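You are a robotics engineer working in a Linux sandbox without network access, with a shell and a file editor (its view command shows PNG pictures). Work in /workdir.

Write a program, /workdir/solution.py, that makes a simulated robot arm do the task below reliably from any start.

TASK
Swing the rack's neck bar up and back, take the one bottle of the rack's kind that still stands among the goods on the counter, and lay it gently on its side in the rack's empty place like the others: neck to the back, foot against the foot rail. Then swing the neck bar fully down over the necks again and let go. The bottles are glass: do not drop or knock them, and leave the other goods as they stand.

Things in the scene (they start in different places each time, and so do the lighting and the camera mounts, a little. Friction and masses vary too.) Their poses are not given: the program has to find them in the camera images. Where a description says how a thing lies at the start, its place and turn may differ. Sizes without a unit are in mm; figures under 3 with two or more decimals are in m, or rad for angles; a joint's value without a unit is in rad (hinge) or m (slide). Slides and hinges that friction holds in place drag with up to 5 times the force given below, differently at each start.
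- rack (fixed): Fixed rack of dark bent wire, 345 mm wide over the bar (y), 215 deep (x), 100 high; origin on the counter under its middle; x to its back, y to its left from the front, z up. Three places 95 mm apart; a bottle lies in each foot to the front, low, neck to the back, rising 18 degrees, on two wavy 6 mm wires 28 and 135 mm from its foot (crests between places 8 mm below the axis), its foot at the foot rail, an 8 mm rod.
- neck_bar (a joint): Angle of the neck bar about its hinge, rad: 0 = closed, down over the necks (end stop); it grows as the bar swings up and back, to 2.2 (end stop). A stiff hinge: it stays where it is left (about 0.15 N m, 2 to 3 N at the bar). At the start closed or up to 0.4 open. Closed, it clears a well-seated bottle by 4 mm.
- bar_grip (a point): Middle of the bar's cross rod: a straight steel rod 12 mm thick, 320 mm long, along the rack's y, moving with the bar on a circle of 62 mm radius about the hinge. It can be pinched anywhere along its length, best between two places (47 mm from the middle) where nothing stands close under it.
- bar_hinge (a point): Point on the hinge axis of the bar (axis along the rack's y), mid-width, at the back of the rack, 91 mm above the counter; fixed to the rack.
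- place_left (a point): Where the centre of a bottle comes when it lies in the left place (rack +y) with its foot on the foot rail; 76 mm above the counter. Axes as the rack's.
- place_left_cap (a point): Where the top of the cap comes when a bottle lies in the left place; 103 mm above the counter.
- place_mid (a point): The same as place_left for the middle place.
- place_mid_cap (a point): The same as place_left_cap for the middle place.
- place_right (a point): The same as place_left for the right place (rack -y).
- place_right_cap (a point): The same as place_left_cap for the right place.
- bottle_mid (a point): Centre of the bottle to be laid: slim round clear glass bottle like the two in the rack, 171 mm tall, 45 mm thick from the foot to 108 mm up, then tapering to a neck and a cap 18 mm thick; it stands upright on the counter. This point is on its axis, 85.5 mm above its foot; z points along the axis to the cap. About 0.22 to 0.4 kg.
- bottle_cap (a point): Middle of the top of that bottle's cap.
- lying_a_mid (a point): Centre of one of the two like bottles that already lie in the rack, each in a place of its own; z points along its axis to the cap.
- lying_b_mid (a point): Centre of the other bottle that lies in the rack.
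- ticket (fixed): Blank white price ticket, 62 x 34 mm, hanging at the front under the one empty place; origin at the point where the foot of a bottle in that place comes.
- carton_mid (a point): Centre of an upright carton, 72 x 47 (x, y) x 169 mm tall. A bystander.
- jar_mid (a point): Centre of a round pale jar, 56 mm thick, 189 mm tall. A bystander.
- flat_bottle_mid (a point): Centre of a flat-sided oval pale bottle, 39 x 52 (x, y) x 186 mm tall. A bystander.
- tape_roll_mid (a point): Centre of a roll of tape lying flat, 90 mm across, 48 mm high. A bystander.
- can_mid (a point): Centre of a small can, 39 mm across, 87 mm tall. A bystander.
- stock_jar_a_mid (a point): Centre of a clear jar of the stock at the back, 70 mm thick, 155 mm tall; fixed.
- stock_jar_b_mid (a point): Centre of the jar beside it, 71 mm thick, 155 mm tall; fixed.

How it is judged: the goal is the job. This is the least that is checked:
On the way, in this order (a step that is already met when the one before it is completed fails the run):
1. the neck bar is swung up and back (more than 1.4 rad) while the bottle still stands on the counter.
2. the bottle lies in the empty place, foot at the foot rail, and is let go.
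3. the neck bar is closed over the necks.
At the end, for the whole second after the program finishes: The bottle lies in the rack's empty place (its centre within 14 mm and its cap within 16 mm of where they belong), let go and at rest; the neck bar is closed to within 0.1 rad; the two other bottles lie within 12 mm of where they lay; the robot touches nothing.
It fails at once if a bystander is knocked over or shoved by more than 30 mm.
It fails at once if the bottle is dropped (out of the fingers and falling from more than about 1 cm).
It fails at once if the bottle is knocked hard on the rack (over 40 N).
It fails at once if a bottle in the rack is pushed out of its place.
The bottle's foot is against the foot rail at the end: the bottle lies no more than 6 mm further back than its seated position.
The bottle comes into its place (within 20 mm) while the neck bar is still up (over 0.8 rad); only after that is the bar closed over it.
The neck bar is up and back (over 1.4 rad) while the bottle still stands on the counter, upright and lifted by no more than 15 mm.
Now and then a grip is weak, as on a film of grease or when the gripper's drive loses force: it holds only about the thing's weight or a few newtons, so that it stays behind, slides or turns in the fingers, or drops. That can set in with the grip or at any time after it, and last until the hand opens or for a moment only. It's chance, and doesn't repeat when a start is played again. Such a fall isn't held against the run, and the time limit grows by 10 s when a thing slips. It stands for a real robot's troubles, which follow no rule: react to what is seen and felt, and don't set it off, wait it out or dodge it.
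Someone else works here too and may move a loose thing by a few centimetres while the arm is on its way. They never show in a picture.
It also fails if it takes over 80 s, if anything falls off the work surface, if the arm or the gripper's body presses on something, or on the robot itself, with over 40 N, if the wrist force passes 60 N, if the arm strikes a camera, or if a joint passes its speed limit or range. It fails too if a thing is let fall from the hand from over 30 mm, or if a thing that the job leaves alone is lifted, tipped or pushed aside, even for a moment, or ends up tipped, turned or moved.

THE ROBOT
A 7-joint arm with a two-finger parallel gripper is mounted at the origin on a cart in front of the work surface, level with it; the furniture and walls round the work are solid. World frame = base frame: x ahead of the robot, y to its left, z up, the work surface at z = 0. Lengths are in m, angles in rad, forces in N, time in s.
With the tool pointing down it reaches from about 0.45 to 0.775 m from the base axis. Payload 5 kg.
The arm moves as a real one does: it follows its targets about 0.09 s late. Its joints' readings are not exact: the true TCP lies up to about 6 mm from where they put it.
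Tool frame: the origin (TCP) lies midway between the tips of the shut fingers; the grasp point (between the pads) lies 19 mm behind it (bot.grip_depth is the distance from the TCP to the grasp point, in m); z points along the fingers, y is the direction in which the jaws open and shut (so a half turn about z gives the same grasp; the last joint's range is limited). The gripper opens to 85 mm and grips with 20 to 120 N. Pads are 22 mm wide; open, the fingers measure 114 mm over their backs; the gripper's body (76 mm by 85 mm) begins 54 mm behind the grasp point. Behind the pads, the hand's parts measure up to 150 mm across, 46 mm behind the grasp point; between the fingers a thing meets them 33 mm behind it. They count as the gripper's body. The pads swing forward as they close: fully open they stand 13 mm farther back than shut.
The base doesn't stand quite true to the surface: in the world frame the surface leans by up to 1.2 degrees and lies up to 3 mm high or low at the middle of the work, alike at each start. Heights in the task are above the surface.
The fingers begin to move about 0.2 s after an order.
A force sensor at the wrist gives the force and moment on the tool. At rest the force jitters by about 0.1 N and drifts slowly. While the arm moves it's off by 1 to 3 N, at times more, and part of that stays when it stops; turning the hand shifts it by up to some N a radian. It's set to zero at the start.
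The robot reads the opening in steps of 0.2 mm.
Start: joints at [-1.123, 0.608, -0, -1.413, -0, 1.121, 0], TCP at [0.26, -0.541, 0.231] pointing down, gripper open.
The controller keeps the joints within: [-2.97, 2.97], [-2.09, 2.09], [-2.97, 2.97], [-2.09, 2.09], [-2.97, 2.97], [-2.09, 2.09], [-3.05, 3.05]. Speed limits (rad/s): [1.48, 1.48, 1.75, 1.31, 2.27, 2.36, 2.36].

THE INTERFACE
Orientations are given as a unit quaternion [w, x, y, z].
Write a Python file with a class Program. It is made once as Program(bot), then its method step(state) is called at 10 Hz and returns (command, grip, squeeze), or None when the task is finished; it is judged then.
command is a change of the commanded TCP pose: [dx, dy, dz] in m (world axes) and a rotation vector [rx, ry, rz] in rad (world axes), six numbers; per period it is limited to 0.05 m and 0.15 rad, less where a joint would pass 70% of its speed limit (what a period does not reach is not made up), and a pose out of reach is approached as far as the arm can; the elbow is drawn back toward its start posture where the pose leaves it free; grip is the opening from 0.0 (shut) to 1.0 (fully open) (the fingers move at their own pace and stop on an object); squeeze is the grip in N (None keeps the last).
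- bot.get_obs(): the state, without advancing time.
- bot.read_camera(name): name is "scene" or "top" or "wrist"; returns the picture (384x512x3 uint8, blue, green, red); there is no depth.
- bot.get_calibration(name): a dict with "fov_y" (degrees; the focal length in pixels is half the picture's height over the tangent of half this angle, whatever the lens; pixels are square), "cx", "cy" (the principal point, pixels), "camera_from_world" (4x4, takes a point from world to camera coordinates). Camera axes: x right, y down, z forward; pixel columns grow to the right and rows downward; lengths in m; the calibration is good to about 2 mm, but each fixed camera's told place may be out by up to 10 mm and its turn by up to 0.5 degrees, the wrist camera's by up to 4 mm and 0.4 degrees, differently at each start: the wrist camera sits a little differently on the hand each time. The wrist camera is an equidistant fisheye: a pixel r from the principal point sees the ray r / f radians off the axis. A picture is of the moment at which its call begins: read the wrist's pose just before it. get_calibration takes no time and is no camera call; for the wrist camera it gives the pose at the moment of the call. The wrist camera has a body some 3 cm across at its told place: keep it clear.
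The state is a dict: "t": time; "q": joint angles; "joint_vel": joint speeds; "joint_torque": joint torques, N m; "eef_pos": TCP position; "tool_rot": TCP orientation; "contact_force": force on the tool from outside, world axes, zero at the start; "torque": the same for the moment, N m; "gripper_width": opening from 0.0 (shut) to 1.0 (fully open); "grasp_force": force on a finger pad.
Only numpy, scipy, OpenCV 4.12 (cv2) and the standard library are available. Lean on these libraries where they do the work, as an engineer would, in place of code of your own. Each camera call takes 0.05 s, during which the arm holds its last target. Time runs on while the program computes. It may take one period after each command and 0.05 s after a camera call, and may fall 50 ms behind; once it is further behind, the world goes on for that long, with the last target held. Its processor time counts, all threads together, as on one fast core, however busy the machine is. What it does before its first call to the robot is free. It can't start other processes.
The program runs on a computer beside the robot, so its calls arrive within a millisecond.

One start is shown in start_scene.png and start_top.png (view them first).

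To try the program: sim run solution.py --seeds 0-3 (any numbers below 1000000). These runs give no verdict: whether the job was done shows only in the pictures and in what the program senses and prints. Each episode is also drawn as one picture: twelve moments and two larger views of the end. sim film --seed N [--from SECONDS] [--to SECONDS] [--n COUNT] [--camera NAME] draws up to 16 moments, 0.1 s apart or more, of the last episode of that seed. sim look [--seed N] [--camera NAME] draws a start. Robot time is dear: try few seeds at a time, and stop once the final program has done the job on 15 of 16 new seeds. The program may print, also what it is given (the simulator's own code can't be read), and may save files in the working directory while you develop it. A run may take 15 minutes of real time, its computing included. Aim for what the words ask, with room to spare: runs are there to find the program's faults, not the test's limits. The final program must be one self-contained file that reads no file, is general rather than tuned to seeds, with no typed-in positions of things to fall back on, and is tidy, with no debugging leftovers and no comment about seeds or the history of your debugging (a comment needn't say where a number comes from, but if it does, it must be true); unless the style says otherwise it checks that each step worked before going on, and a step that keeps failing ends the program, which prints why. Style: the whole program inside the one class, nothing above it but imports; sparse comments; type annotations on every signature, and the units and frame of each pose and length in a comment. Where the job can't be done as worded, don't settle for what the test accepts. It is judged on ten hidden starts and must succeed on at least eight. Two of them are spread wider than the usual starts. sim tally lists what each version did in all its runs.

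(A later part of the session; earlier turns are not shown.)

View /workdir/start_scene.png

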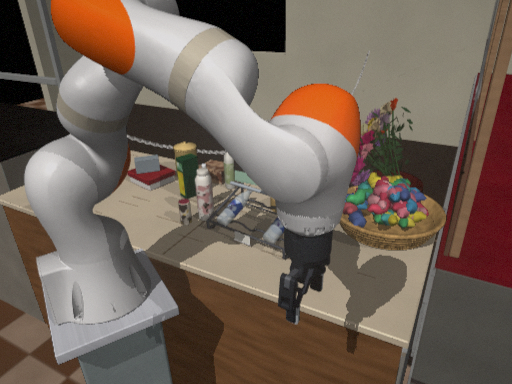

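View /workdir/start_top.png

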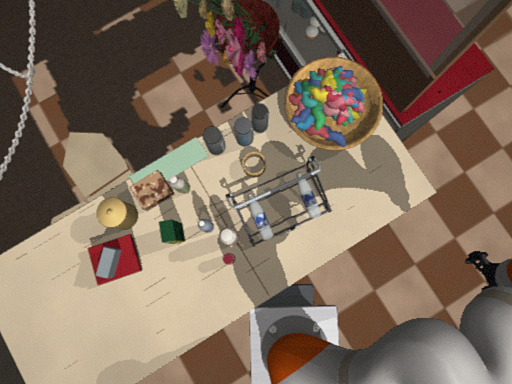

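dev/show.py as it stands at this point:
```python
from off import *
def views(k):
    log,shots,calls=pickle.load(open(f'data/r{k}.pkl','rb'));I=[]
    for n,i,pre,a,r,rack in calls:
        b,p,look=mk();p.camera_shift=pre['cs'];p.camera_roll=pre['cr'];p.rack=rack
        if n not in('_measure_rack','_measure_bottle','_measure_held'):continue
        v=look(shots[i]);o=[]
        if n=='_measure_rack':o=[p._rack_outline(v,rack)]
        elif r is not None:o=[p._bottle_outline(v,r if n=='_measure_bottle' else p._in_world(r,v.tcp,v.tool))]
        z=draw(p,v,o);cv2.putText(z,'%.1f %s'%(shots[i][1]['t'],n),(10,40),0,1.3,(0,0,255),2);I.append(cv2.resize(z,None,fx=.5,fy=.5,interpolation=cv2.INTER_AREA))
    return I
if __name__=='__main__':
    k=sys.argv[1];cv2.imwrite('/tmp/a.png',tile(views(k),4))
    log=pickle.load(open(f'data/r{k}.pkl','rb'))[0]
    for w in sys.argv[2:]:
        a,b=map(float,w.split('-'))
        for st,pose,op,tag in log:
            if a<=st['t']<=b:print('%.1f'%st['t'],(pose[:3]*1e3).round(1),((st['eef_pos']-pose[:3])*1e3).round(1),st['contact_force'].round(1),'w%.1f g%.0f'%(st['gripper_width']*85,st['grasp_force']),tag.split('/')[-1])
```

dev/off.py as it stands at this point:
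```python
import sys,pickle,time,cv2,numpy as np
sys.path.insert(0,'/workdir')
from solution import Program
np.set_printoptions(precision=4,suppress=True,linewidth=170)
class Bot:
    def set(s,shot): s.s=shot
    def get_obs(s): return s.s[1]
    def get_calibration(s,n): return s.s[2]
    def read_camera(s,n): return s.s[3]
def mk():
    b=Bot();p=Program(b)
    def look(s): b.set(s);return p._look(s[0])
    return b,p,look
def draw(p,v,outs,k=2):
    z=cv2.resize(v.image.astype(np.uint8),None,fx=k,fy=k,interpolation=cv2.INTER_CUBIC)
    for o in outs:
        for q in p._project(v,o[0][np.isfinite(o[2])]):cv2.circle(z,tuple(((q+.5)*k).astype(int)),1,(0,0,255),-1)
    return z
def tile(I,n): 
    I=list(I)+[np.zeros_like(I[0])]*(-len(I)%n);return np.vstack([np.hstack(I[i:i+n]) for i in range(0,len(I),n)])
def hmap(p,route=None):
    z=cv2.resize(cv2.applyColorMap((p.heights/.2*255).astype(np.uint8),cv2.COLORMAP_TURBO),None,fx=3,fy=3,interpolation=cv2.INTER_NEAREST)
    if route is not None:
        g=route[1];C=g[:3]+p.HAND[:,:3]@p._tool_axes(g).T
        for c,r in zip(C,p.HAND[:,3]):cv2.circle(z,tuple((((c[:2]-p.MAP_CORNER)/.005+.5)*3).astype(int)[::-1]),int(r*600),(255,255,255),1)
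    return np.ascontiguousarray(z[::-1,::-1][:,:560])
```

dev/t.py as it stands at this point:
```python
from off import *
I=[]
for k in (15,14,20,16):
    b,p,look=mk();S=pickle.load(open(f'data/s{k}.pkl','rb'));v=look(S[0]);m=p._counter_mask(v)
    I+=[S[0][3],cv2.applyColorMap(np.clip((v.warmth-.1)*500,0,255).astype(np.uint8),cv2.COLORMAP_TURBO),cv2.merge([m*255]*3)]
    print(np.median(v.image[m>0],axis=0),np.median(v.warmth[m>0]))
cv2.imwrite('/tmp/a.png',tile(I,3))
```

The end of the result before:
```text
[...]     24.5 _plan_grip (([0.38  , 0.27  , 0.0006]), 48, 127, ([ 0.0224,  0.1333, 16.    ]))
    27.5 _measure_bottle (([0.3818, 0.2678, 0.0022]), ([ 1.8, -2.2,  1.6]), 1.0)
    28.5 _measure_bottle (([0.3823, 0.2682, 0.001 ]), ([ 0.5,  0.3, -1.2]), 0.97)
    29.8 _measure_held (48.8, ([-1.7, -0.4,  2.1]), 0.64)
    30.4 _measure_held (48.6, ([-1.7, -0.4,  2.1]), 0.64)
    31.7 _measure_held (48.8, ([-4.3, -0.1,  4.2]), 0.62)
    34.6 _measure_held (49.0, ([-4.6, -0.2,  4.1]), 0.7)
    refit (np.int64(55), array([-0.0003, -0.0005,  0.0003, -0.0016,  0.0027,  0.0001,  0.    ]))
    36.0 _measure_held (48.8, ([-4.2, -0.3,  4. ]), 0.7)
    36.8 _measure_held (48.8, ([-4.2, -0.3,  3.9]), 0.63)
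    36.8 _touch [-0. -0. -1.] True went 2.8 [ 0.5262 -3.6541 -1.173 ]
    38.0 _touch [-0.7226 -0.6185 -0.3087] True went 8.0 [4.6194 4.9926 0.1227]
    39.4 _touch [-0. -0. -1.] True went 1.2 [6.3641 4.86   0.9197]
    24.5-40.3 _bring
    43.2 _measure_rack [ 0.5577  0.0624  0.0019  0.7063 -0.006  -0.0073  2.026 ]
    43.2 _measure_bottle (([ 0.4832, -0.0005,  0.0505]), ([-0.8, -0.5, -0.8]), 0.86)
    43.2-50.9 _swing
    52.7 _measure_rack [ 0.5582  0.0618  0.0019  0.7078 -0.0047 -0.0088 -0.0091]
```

```bash
cd /workdir/dev; python3 show.py 0 4.7-6.2 9.5-11 15-16.2 36.3-40.2; python3 show.py 14 30.3-32 44.9-50.9 | cut -c1-110;  python3 show.py 0
```

View /tmp/a.png

```text
4.8 [534.9  -0.7 117. ] [-0.  0. -0.] [-1.4 -1.4 -0.4] w22.9 g0 _set_fingers
4.9 [534.9  -0.7 117. ] [ 0.8 -0.4  0. ] [ 10.6  -5.  -16. ] w10.6 g39 _set_fingers
5.0 [535.6  -1.  117.6] [ 0.1 -0.  -0.6] [ 11.6  -6.2 -13.6] w10.6 g39 _swing
5.1 [536.9  -1.6 118.8] [-1.1  0.5 -1.8] [  9.7  -4.6 -17.3] w10.6 g39 _swing
5.2 [538.7  -2.3 120.8] [-2.5  1.1 -3.1] [  5.5  -2.5 -15.5] w10.6 g39 _swing
5.3 [541.2  -3.4 123.3] [-4.   1.7 -4.3] [  1.4   0.4 -15.4] w10.6 g39 _swing
5.4 [543.9  -4.6 125.9] [-5.2  2.3 -4.9] [-5.8  4.6 -9.3] w10.6 g39 _swing
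5.5 [546.7  -5.8 128.4] [-6.   2.6 -5. ] [-13.3   7.   -1.5] w10.6 g40 _swing
5.6 [549.6  -7.1 130.8] [-6.6  2.9 -4.8] [-19.5   9.7   6.1] w10.6 g41 _swing
5.7 [552.6  -8.4 133.2] [-7.   3.1 -4.5] [-24.1  11.4  14.7] w10.6 g41 _swing
5.8 [552.   -8.1 132.8] [-3.6  1.7 -1.7] [-28.5  12.4  22.7] w10.6 g42 _swing
5.9 [552.   -8.1 132.8] [-1.8  0.9 -0. ] [-28.3  11.5  25.7] w10.6 g42 _set_fingers
6.0 [552.   -8.1 132.8] [-1.7  0.9  0. ] [-26.3  11.   24.4] w10.6 g42 _set_fingers
6.1 [552.   -8.1 132.8] [-1.8  0.9  0. ] [-26.2  10.8  24.2] w10.6 g42 _set_fingers
6.2 [552.   -8.1 132.8] [-0.1  0.1  0. ] [-0.8 -1.4  0.1] w23.9 g0 _set_fingers
9.5 [548.2  -5.7 132.1] [-0.  0. -0.] [-0.9 -1.2  0.2] w35.9 g0 _set_fingers
9.6 [548.2  -5.7 132.1] [-0.  0. -0.] [-0.9 -1.1  0.4] w22.9 g0 _set_fingers
9.7 [548.2  -5.7 132.1] [ 0.2 -0.1 -0. ] [ 0.9 -1.8 -1.7] w10.6 g38 _set_fingers
9.8 [549.   -6.  132.6] [-0.6  0.3 -0.5] [ 1.7 -2.3 -2.5] w10.6 g38 _swing
9.9 [550.4  -6.6 133.5] [-2.   0.9 -1.4] [-0.5 -0.5 -6.1] w10.6 g38 _swing
10.0 [552.6  -7.6 134.9] [-3.6  1.6 -2.3] [-3.4  1.1 -5.8] w10.6 g38 _swing
10.1 [555.7  -9.  136.6] [-5.3  2.3 -3. ] [-6.7  3.  -4.4] w10.6 g38 _swing
10.2 [559.  -10.4 138.2] [-6.7  2.9 -3.3] [-14.1   5.4   1.8] w10.6 g39 _swing
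10.3 [562.4 -11.9 139.8] [-7.3  3.2 -3.1] [-20.1   7.4  14.6] w10.6 g40 _swing
10.4 [565.9 -13.5 141.4] [-7.6  3.4 -2.8] [-24.2   8.3  25.8] w10.6 g41 _swing
10.5 [565.1 -13.2 141.2] [-3.4  1.6 -0.8] [-26.9   7.6  29.9] w10.6 g41 _swing
10.6 [565.1 -13.2 141.2] [-0.9  0.5  0.1] [-16.4   5.5  17.8] w10.6 g40 _set_fingers
10.7 [565.1 -13.2 141.2] [-0.9  0.5  0.1] [-14.9   5.1  16.4] w10.6 g40 _set_fingers
10.8 [565.1 -13.2 141.2] [-0.9  0.5  0.1] [-14.5   5.2  16.3] w10.6 g40 _set_fingers
10.9 [565.1 -13.2 141.2] [-0.  0.  0.] [-1.1 -1.2 -0.4] w23.9 g0 _set_fingers
15.1 [571.  -14.7 142. ] [-5.8  2.5 -1.4] [-10.5   2.3   5.5] w10.6 g39 _swing
15.2 [574.6 -16.3 142.8] [-7.1  3.1 -1.4] [-16.    4.5  13.4] w10.6 g40 _swing
15.3 [578.3 -18.  143.2] [-7.4  3.3 -0.9] [-13.8   2.5  14.6] w10.6 g40 _swing
15.4 [582.  -19.6 143.5] [-7.4  3.3 -0.5] [-14.5   3.3  18.1] w10.6 g40 _swing
15.5 [585.7 -21.3 143.4] [-7.4  3.3 -0.1] [-12.9   3.2  14.5] w10.6 g40 _swing
15.6 [589.4 -22.9 142.9] [-7.3  3.3  0.6] [-10.9   2.9   8.2] w10.6 g39 _swing
15.7 [593.1 -24.6 142.2] [-7.2  3.3  1.1] [-9.5  3.4  7.8] w10.6 g39 _swing
15.8 [596.7 -26.2 141.1] [-7.   3.2  1.7] [-9.5  3.7  7.1] w10.6 g39 _swing
15.9 [600.3 -27.8 139.9] [-7.   3.2  2. ] [-9.   2.9 13. ] w10.6 g40 _swing
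16.0 [603.8 -29.3 138.4] [-6.8  3.2  2.5] [-9.1  4.3  6.2] w10.6 g40 _swing
16.1 [607.2 -30.8 136.6] [-6.5  3.1  3.1] [-7.8  3.3  7.6] w10.6 g40 _swing
16.2 [610.4 -32.3 134.6] [-6.4  3.   3.4] [-8.3  3.7  6.6] w10.6 g40 _swing
36.3 [512.8 385.6  74.9] [-0. -0. -0.] [-0.2 -0.  -0. ] w67.9 g0 _set_fingers
36.4 [512.8 385.6  74.9] [-0.  0. -0.] [-0.3  0.2 -0.2] w55.1 g0 _set_fingers
36.5 [512.8 385.6  74.9] [ 0.1 -0.1  0.2] [-2.   1.2  7.9] w41.8 g70 _set_fingers
36.6 [512.8 385.6  78.9] [ 0.1 -0.1 -3.7] [-3.3 -0.2  6.5] w41.6 g70 _move
36.8 [512.8 385.6  85.1] [-0.1  0.  -9.1] [-0.6 -0.3 -4.1] w41.6 g71 _move
36.9 [512.8 385.6  86.9] [-0.1 -0.1 -6.6] [-0.6 -0.4 -4. ] w41.6 g71 _move
37.0 [512.8 385.6  86.9] [-0.   0.1 -1.8] [-0.4 -0.1 -2.9] w41.6 g71 _move
37.1 [512.8 385.6  86.9] [-0.1  0.1 -0.3] [-0.2 -0.3 -3.4] w41.6 g71 _move
37.2 [512.8 385.6  91.9] [-0.1  0.  -5.2] [-0.4 -0.2 -3.6] w41.6 g71 _move
37.3 [512.8 385.6 101.9] [ -0.1  -0.  -13.6] [-0.5 -0.6 -4.5] w41.6 g71 _move
37.4 [512.8 385.6 116.9] [ -0.2  -0.  -22.5] [-0.  -0.1 -4.5] w41.6 g71 _move
37.5 [512.8 385.6 136.9] [ -0.2   0.1 -31.3] [-0.4 -0.8 -4.8] w41.6 g71 _move
37.6 [512.8 385.6 161.9] [ -0.1   0.1 -40.1] [-0.5 -0.4 -5. ] w41.6 g71 _move
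37.7 [512.8 385.6 186.9] [ -0.1   0.2 -43.9] [-0.4 -0.8 -4.1] w41.6 g71 _move
37.8 [512.8 385.6 211.9] [ -0.    0.3 -44.3] [-0.6  0.2 -3.9] w41.6 g71 _move
37.9 [512.8 385.6 235.6] [ -0.    0.3 -43. ] [-0.5 -0.4 -2.9] w41.6 g71 _move
38.0 [512.8 385.6 254.3] [ -0.    0.3 -37.1] [-0.8  0.4 -3.2] w41.6 g71 _move
38.1 [512.8 385.6 268. ] [  0.    0.2 -28.6] [-0.8 -0.6 -2.5] w41.6 g71 _move
38.2 [512.8 385.6 276.8] [  0.    0.1 -19.8] [-0.4 -0.6 -2.3] w41.6 g71 _move
38.3 [512.8 385.6 280. ] [  0.    0.1 -10.5] [-0.1  0.6 -2.2] w41.6 g71 _move
38.4 [512.8 385.6 280. ] [ 0.   0.1 -3.1] [-0.4 -0.5 -2.4] w41.6 g71 _move
38.5 [512.8 385.6 280. ] [-0.   0.1 -0.4] [-0.5 -0.1 -2.9] w41.6 g71 _move
38.6 [512.9 385.5 275. ] [-0.2  0.1  4.8] [-0.4 -0.  -3.6] w41.6 g71 _move
38.8 [513.1 385.4 265. ] [-0.4  0.2 13.2] [-0.5  0.3 -3. ] w41.6 g71 _move
38.9 [513.4 385.3 250. ] [-0.5  0.3 22. ] [-0.1  0.  -2.6] w41.6 g71 _move
39.0 [513.8 385.2 230. ] [-0.6  0.4 30.9] [ 0.1 -0.1 -3.3] w41.6 g71 _move
39.1 [514.1 385.  210. ] [-0.7  0.4 34.7] [-0.9  0.2 -3.2] w41.6 g71 _move
39.2 [514.5 384.8 190. ] [-0.7  0.4 35.1] [-1.8  1.  -3.9] w41.6 g71 _move
39.3 [514.9 384.7 170. ] [-0.7  0.3 35.2] [-1.1  0.9 -3.8] w41.6 g71 _move
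39.4 [515.2 384.5 150.5] [-0.7  0.3 34.7] [-1.2 -0.6 -2.9] w41.6 g71 _move
39.5 [515.5 384.4 135.9] [-0.6  0.2 29.5] [-0.4  0.1 -3.4] w41.6 g71 _move
39.6 [515.7 384.3 126.3] [-0.4  0.1 21. ] [ 0.9  0.5 -3.9] w41.6 g71 _move
39.7 [515.8 384.3 122. ] [-0.3 -0.1 12. ] [ 0.1 -0.4 -3.6] w41.6 g71 _move
39.8 [515.8 384.3 122. ] [-0.1 -0.2  3.7] [-0.5 -0.4 -4.2] w41.6 g71 _move
39.9 [515.8 384.3 122. ] [-0.1 -0.2  0.3] [-0.2 -0.1 -3.7] w41.6 g71 _move
40.0 [515.8 384.3 118.7] [-0.1 -0.1  3.2] [-0.6 -0.  -3.7] w41.6 g71 _move
40.2 [515.8 384.4 113.6] [-0.1 -0.   7.3] [-0.2  0.3 -2.4] w41.6 g71 _move
30.4 [375.1 277.6  93.3] [ 0.1 -0.1 -5.1] [-0.2  0.5 -3.5] w41.8 g71 _move
30.5 [375.1 277.6 103.3] [ -0.   -0.1 -13.5] [ 0.3  0.2 -4.1] w41.8 g71 _move
30.6 [375.1 277.6 118.3] [ -0.   -0.1 -22.4] [ 0.  -0.4 -4.1] w41.8 g71 _move
30.7 [375.1 277.6 138.3] [ -0.   -0.1 -31.2] [ 0.8 -0.6 -4.3] w41.8 g71 _move
30.8 [375.1 277.6 163.3] [  0.1  -0.1 -40. ] [ 0.1 -0.4 -4.9] w41.8 g71 _move
30.9 [375.1 277.6 188.3] [  0.2  -0.  -43.8] [ 0.3  0.5 -4.5] w41.8 g71 _move
31.0 [375.1 277.6 208.7] [  0.3  -0.  -39.6] [-0.5  0.6 -2.8] w41.8 g71 _move
31.1 [375.1 277.6 224.1] [  0.3   0.  -31.5] [-0.2  0.1 -2.5] w41.8 g71 _move
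31.2 [375.1 277.6 234.4] [  0.3   0.  -22.7] [-0.8  1.  -2. ] w42.8 g30 _move
31.3 [375.1 277.6 239.8] [  0.2  -0.  -13.9] [-0.   0.7 -3.1] w41.8 g72 _move
31.4 [375.1 277.6 240. ] [ 0.1 -0.  -4.9] [-0.3  0.6 -2.4] w41.8 g72 _move
31.5 [375.1 277.6 240. ] [ 0.1 -0.  -0.7] [ 0.1  0.3 -2.4] w41.8 g72 _move
31.6 [375.1 277.6 240. ] [ 0.  -0.  -0.2] [ 0.2  0.6 -3.2] w41.8 g72 _move
31.7 [377.2 274.7 240. ] [-2.1  2.9 -0.1] [ 0.2  0.4 -3.2] w41.8 g72 _move
31.9 [381.5 268.9 240. ] [-5.7  7.7 -0.2] [-0.4  1.2 -4.4] w41.8 g72 _move
32.0 [388.  260.2 240. ] [-9.5 12.9 -0.2] [ 0.4  0.7 -3.1] w41.8 g72 _move
44.9 [636.2 193.  118.2] [-0. -0. -0.] [-0.1  0.3 -0.4] w35.9 g0 _set_fingers
45.0 [636.2 193.  118.2] [-0. -0. -0.] [-0.2  0.3 -0.3] w22.9 g0 _set_fingers
45.1 [636.2 193.  118.2] [-0.3 -0.3 -0.1] [-3.4 -1.4  2.6] w10.6 g39 _set_fingers
45.2 [635.7 192.7 118.9] [ 0.2  0.1 -0.8] [-3.8 -2.4  1.7] w10.6 g39 _swing
45.3 [634.8 191.9 120.4] [ 1.   0.9 -2.1] [ 0.7  0.  -7.4] w10.6 g38 _swing
45.4 [633.3 190.7 122.4] [ 2.1  1.8 -3.5] [  4.8   1.8 -12.1] w10.6 g37 _swing
45.5 [631.3 189.  125. ] [ 3.2  2.7 -4.6] [  6.4   2.9 -14.3] w10.6 g37 _swing
45.6 [629.  187.  127.6] [ 4.   3.4 -5. ] [  6.7   4.2 -13.4] w10.6 g37 _swing
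45.7 [626.6 184.9 130.1] [ 4.6  3.9 -4.7] [  8.7   5.9 -11.9] w10.6 g37 _swing
45.8 [624.  182.8 132.3] [ 5.   4.3 -4.2] [11.1  8.5 -8.5] w10.6 g37 _swing
45.9 [621.4 180.6 134.4] [ 5.4  4.6 -3.7] [12.2 10.1 -5.6] w10.6 g37 _swing
46.0 [618.7 178.3 136.2] [ 5.8  4.9 -3.1] [12.1 11.1 -2.3] w10.6 g37 _swing
46.1 [615.9 175.9 137.9] [ 6.1  5.2 -2.6] [14.4 13.6  1.2] w10.6 g37 _swing
46.2 [613.  173.5 139.4] [ 6.5  5.5 -2. ] [14.9 14.6  5.9] w10.6 g37 _swing
46.3 [610.1 171.  140.6] [ 6.8  5.8 -1.4] [15.4 15.8  9.4] w10.6 g37 _swing
46.4 [607.1 168.4 141.7] [ 7.1  6.  -0.9] [15.6 17.  13.7] w10.6 g37 _swing
46.5 [604.  165.9 142.6] [ 7.4  6.2 -0.3] [15.3 18.  19.4] w10.6 g38 _swing
46.6 [601.  163.2 143.2] [7.6 6.4 0.3] [15.1 18.5 23.9] w10.6 g38 _swing
46.7 [597.8 160.6 143.6] [7.7 6.4 0.8] [13.3 15.  21.6] w10.6 g38 _swing
46.8 [594.7 157.9 143.5] [7.4 6.2 1.1] [12.5 13.3 16.2] w10.6 g37 _swing
46.9 [591.5 155.2 143.2] [7.3 6.1 1.7] [11.8 12.2 14.3] w10.6 g37 _swing
47.0 [588.4 152.5 142.5] [7.2 5.9 2.1] [11.2 11.1 12.2] w10.6 g37 _swing
47.1 [585.3 149.9 141.6] [7.  5.8 2.5] [10.9 11.3 14.1] w10.6 g37 _swing
47.2 [582.3 147.3 140.4] [6.9 5.6 2.9] [11.  10.2 12.5] w10.6 g37 _swing
47.3 [579.4 144.8 138.9] [6.7 5.5 3.4] [10.4  8.9 10.7] w10.6 g37 _swing
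47.4 [576.5 142.3 137.2] [6.5 5.3 3.8] [10.1  8.2 11.3] w10.6 g37 _swing
47.5 [573.7 139.9 135.1] [6.4 5.1 4.2] [10.4  8.5 11.6] w10.6 g37 _swing
47.6 [571.1 137.6 132.9] [6.1 4.9 4.6] [ 9.9  7.7 11.5] w10.6 g38 _swing
47.7 [568.5 135.5 130.4] [5.9 4.7 5. ] [10.3  8.1 10.2] w10.6 g38 _swing
47.8 [566.1 133.4 127.7] [5.7 4.5 5.4] [10.   7.2  9.2] w10.6 g38 _swing
47.9 [563.9 131.4 124.8] [5.5 4.3 5.7] [ 8.3  5.9 13.7] w10.6 g38 _swing
48.0 [561.8 129.6 121.7] [5.2 4.  6.1] [9.7 7.1 9.1] w10.6 g38 _swing
48.1 [560.2 128.2 119.1] [4.5 3.4 5.8] [ 8.9  6.3 11.1] w10.6 g38 _swing
48.2 [559.  127.2 117. ] [3.7 2.7 4.9] [ 8.3  5.2 12.1] w10.6 g38 _swing
48.3 [558.1 126.4 115.3] [3.1 2.1 4.1] [ 9.2  6.1 10.9] w10.6 g38 _swing
48.4 [557.5 125.9 113.9] [2.6 1.7 3.5] [ 9.3  5.5 10.9] w10.6 g38 _swing
48.5 [557.  125.5 112.8] [2.3 1.4 2.9] [ 9.3  5.5 11.3] w10.6 g38 _swing
48.6 [556.7 125.1 112. ] [2.1 1.2 2.5] [ 8.2  4.4 12.4] w10.6 g38 _swing
48.7 [556.4 124.9 111.3] [1.9 1.  2.1] [ 9.2  5.4 10.8] w10.6 g38 _swing
48.8 [556.2 124.7 110.8] [1.8 0.9 1.8] [ 9.3  5.1 11.4] w10.6 g38 _swing
48.9 [556.1 124.6 110.4] [1.7 0.8 1.6] [ 9.5  5.5 11.1] w10.6 g38 _swing
49.0 [555.9 124.5 110. ] [1.6 0.8 1.4] [ 9.3  5.2 11.5] w10.6 g38 _swing
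49.1 [555.8 124.4 109.7] [1.6 0.7 1.4] [ 9.3  5.2 11.5] w10.6 g38 _swing
49.2 [555.7 124.3 109.3] [1.5 0.7 1.4] [ 9.1  5.1 11.5] w10.6 g38 _swing
49.3 [555.6 124.2 109. ] [1.5 0.7 1.4] [ 9.3  5.  11.3] w10.6 g38 _swing
49.4 [555.5 124.1 108.6] [1.5 0.7 1.4] [ 8.7  4.9 11.4] w10.6 g39 _swing
49.5 [555.4 124.  108.3] [1.5 0.7 1.4] [ 8.7  4.6 11.6] w10.6 g39 _swing
49.6 [555.3 123.9 107.9] [1.5 0.7 1.4] [ 8.7  4.3 11.5] w10.6 g39 _swing
49.7 [555.1 123.8 107.6] [1.5 0.7 1.4] [ 8.4  4.2 11.6] w10.6 g39 _swing
49.8 [555.  123.7 107.2] [1.5 0.7 1.4] [ 8.2  3.9 11.6] w10.6 g39 _swing
49.9 [554.9 123.6 106.9] [1.5 0.6 1.4] [ 8.5  4.  11.8] w10.6 g39 _swing
50.0 [554.8 123.5 106.5] [1.5 0.6 1.4] [ 8.4  4.1 12. ] w10.6 g39 _swing
50.1 [554.7 123.4 106.1] [1.5 0.6 1.4] [ 8.   4.  11.8] w10.6 g39 _swing
50.2 [554.6 123.3 105.8] [1.5 0.6 1.4] [ 8.3  3.9 12. ] w10.6 g39 _swing
50.3 [554.8 123.5 106.5] [1.2 0.4 0.4] [ 6.9  4.  19.3] w10.6 g40 _swing
50.4 [554.8 123.5 106.5] [1.2 0.4 0.4] [ 6.9  3.8 14.4] w10.6 g39 _set_fingers
50.5 [554.8 123.5 106.5] [1.2 0.4 0.6] [8.6 3.7 6.4] w10.6 g38 _set_fingers
50.6 [554.8 123.5 106.5] [1.1 0.4 0.6] [8.4 3.4 6.5] w10.6 g38 _set_fingers
50.7 [554.8 123.5 106.5] [0.1 0.  0.1] [-0.  -0.1 -0.6] w23.9 g0 _set_fingers
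50.8 [554.8 123.5 106.5] [0. 0. 0.] [ 0.1  0.  -0.6] w33.9 g0 _set_fingers
```

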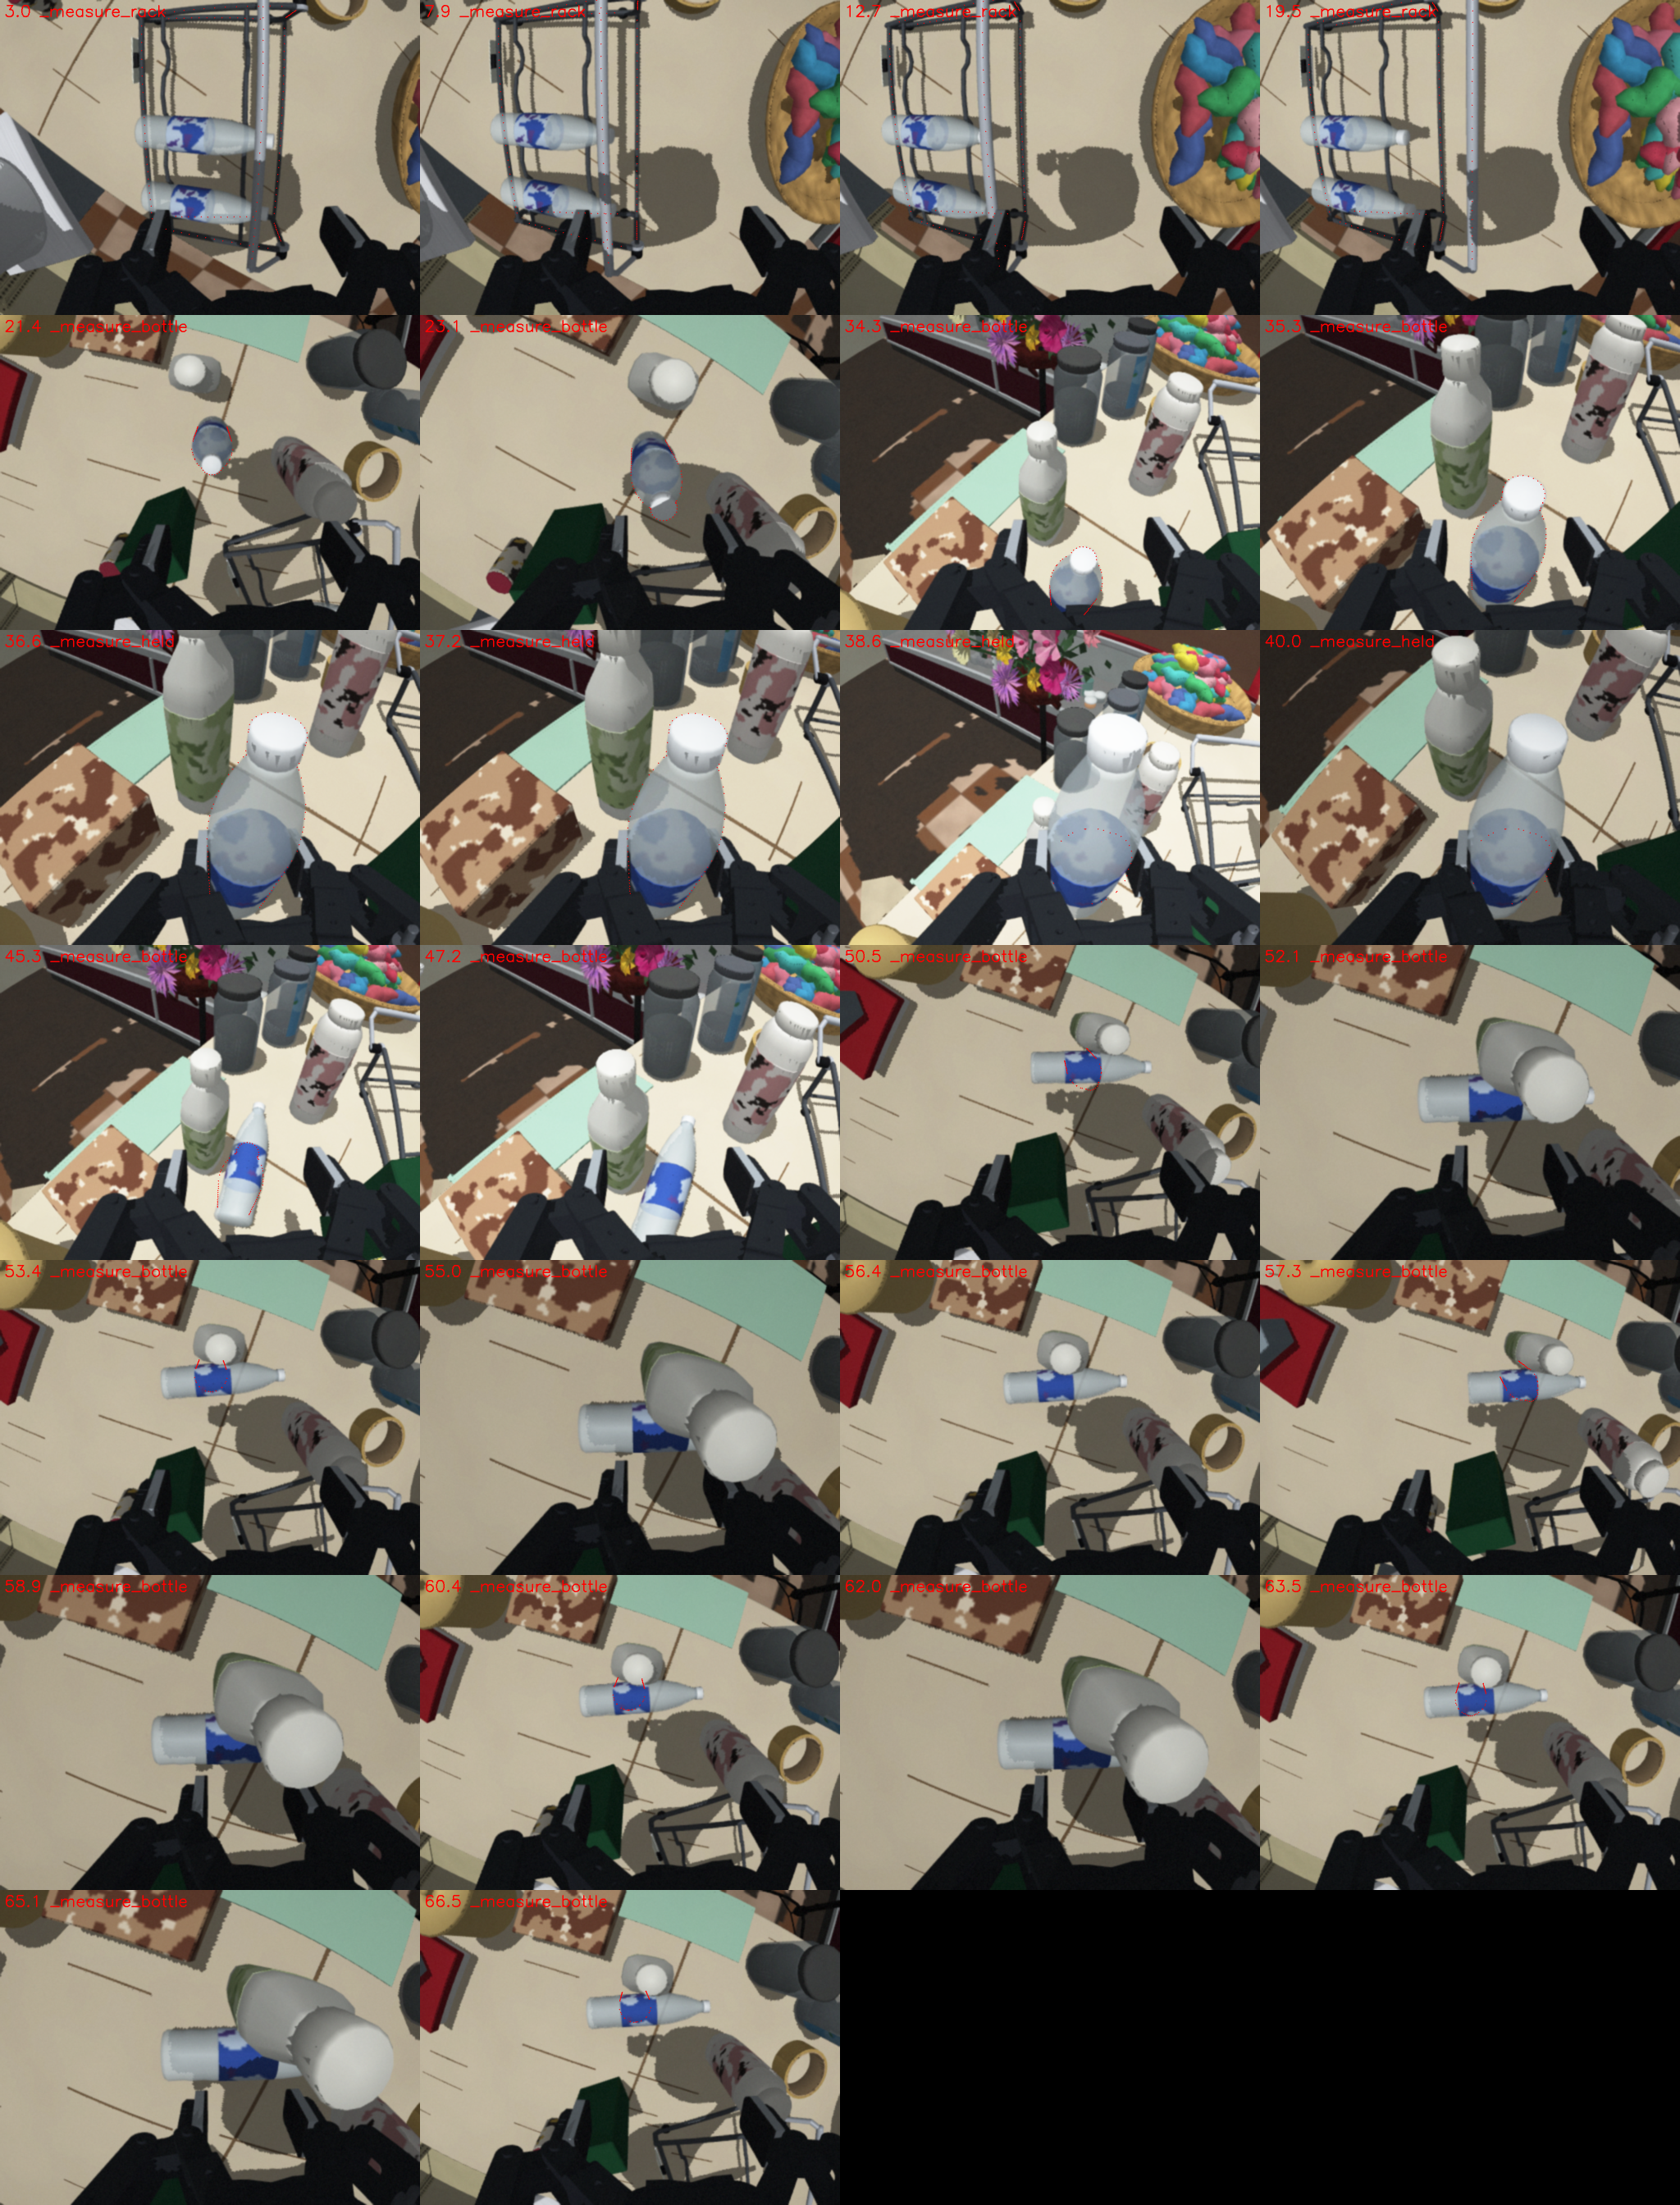

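```bash
cd /workdir/dev; cat > t.py <<'E'
from off import *
# where along the bottle do the label's rims lie?
acc=[]
for k in (8,1,14):
    log,shots,calls=pickle.load(open(f'data/r{k}.pkl','rb'))
    n,i,pre,a,r,rack=calls[-1];b,p,look=mk();p.camera_shift=pre['cs'];p.camera_roll=pre['cr'];p.rack=rack;v=look(shots[i])
    for y in p.PLACES_Y:
        s=p._seat(y);h=np.arange(.025,.11,.002);e=v.eye-s[0];u=p._unit(e-(e@s[1])*s[1]);w=np.cross(u,s[1])
        acc.append(np.mean([p._sample(v.warmth,p._project(v,s[0]+np.outer(h,s[1])+.0222*(np.cos(t)*u+np.sin(t)*w))) for t in(-.8,-.4,0,.4,.8)],0))
for a,b in zip(h,np.nanmean(acc,0)):print('%.0f:%.2f'%(a*1e3,b),end=' ')
E
python3 t.py
```

```text
25:0.32 27:0.32 29:0.32 31:0.32 33:0.32 35:0.32 37:0.32 39:0.32 41:0.31 43:0.30 45:0.30 47:0.19 49:0.09 51:0.12 53:0.13 55:0.14 57:0.15 59:0.14 61:0.15 63:0.16 65:0.15 67:0.11 69:0.03 71:-0.05 73:-0.06 75:-0.07 77:-0.07 79:-0.05 81:-0.05 83:-0.05 85:-0.04 87:-0.02 89:0.01 91:0.04 93:0.09 95:0.22 97:0.27 99:0.28 101:0.29 103:0.31 105:0.32 107:0.32 109:0.32
```

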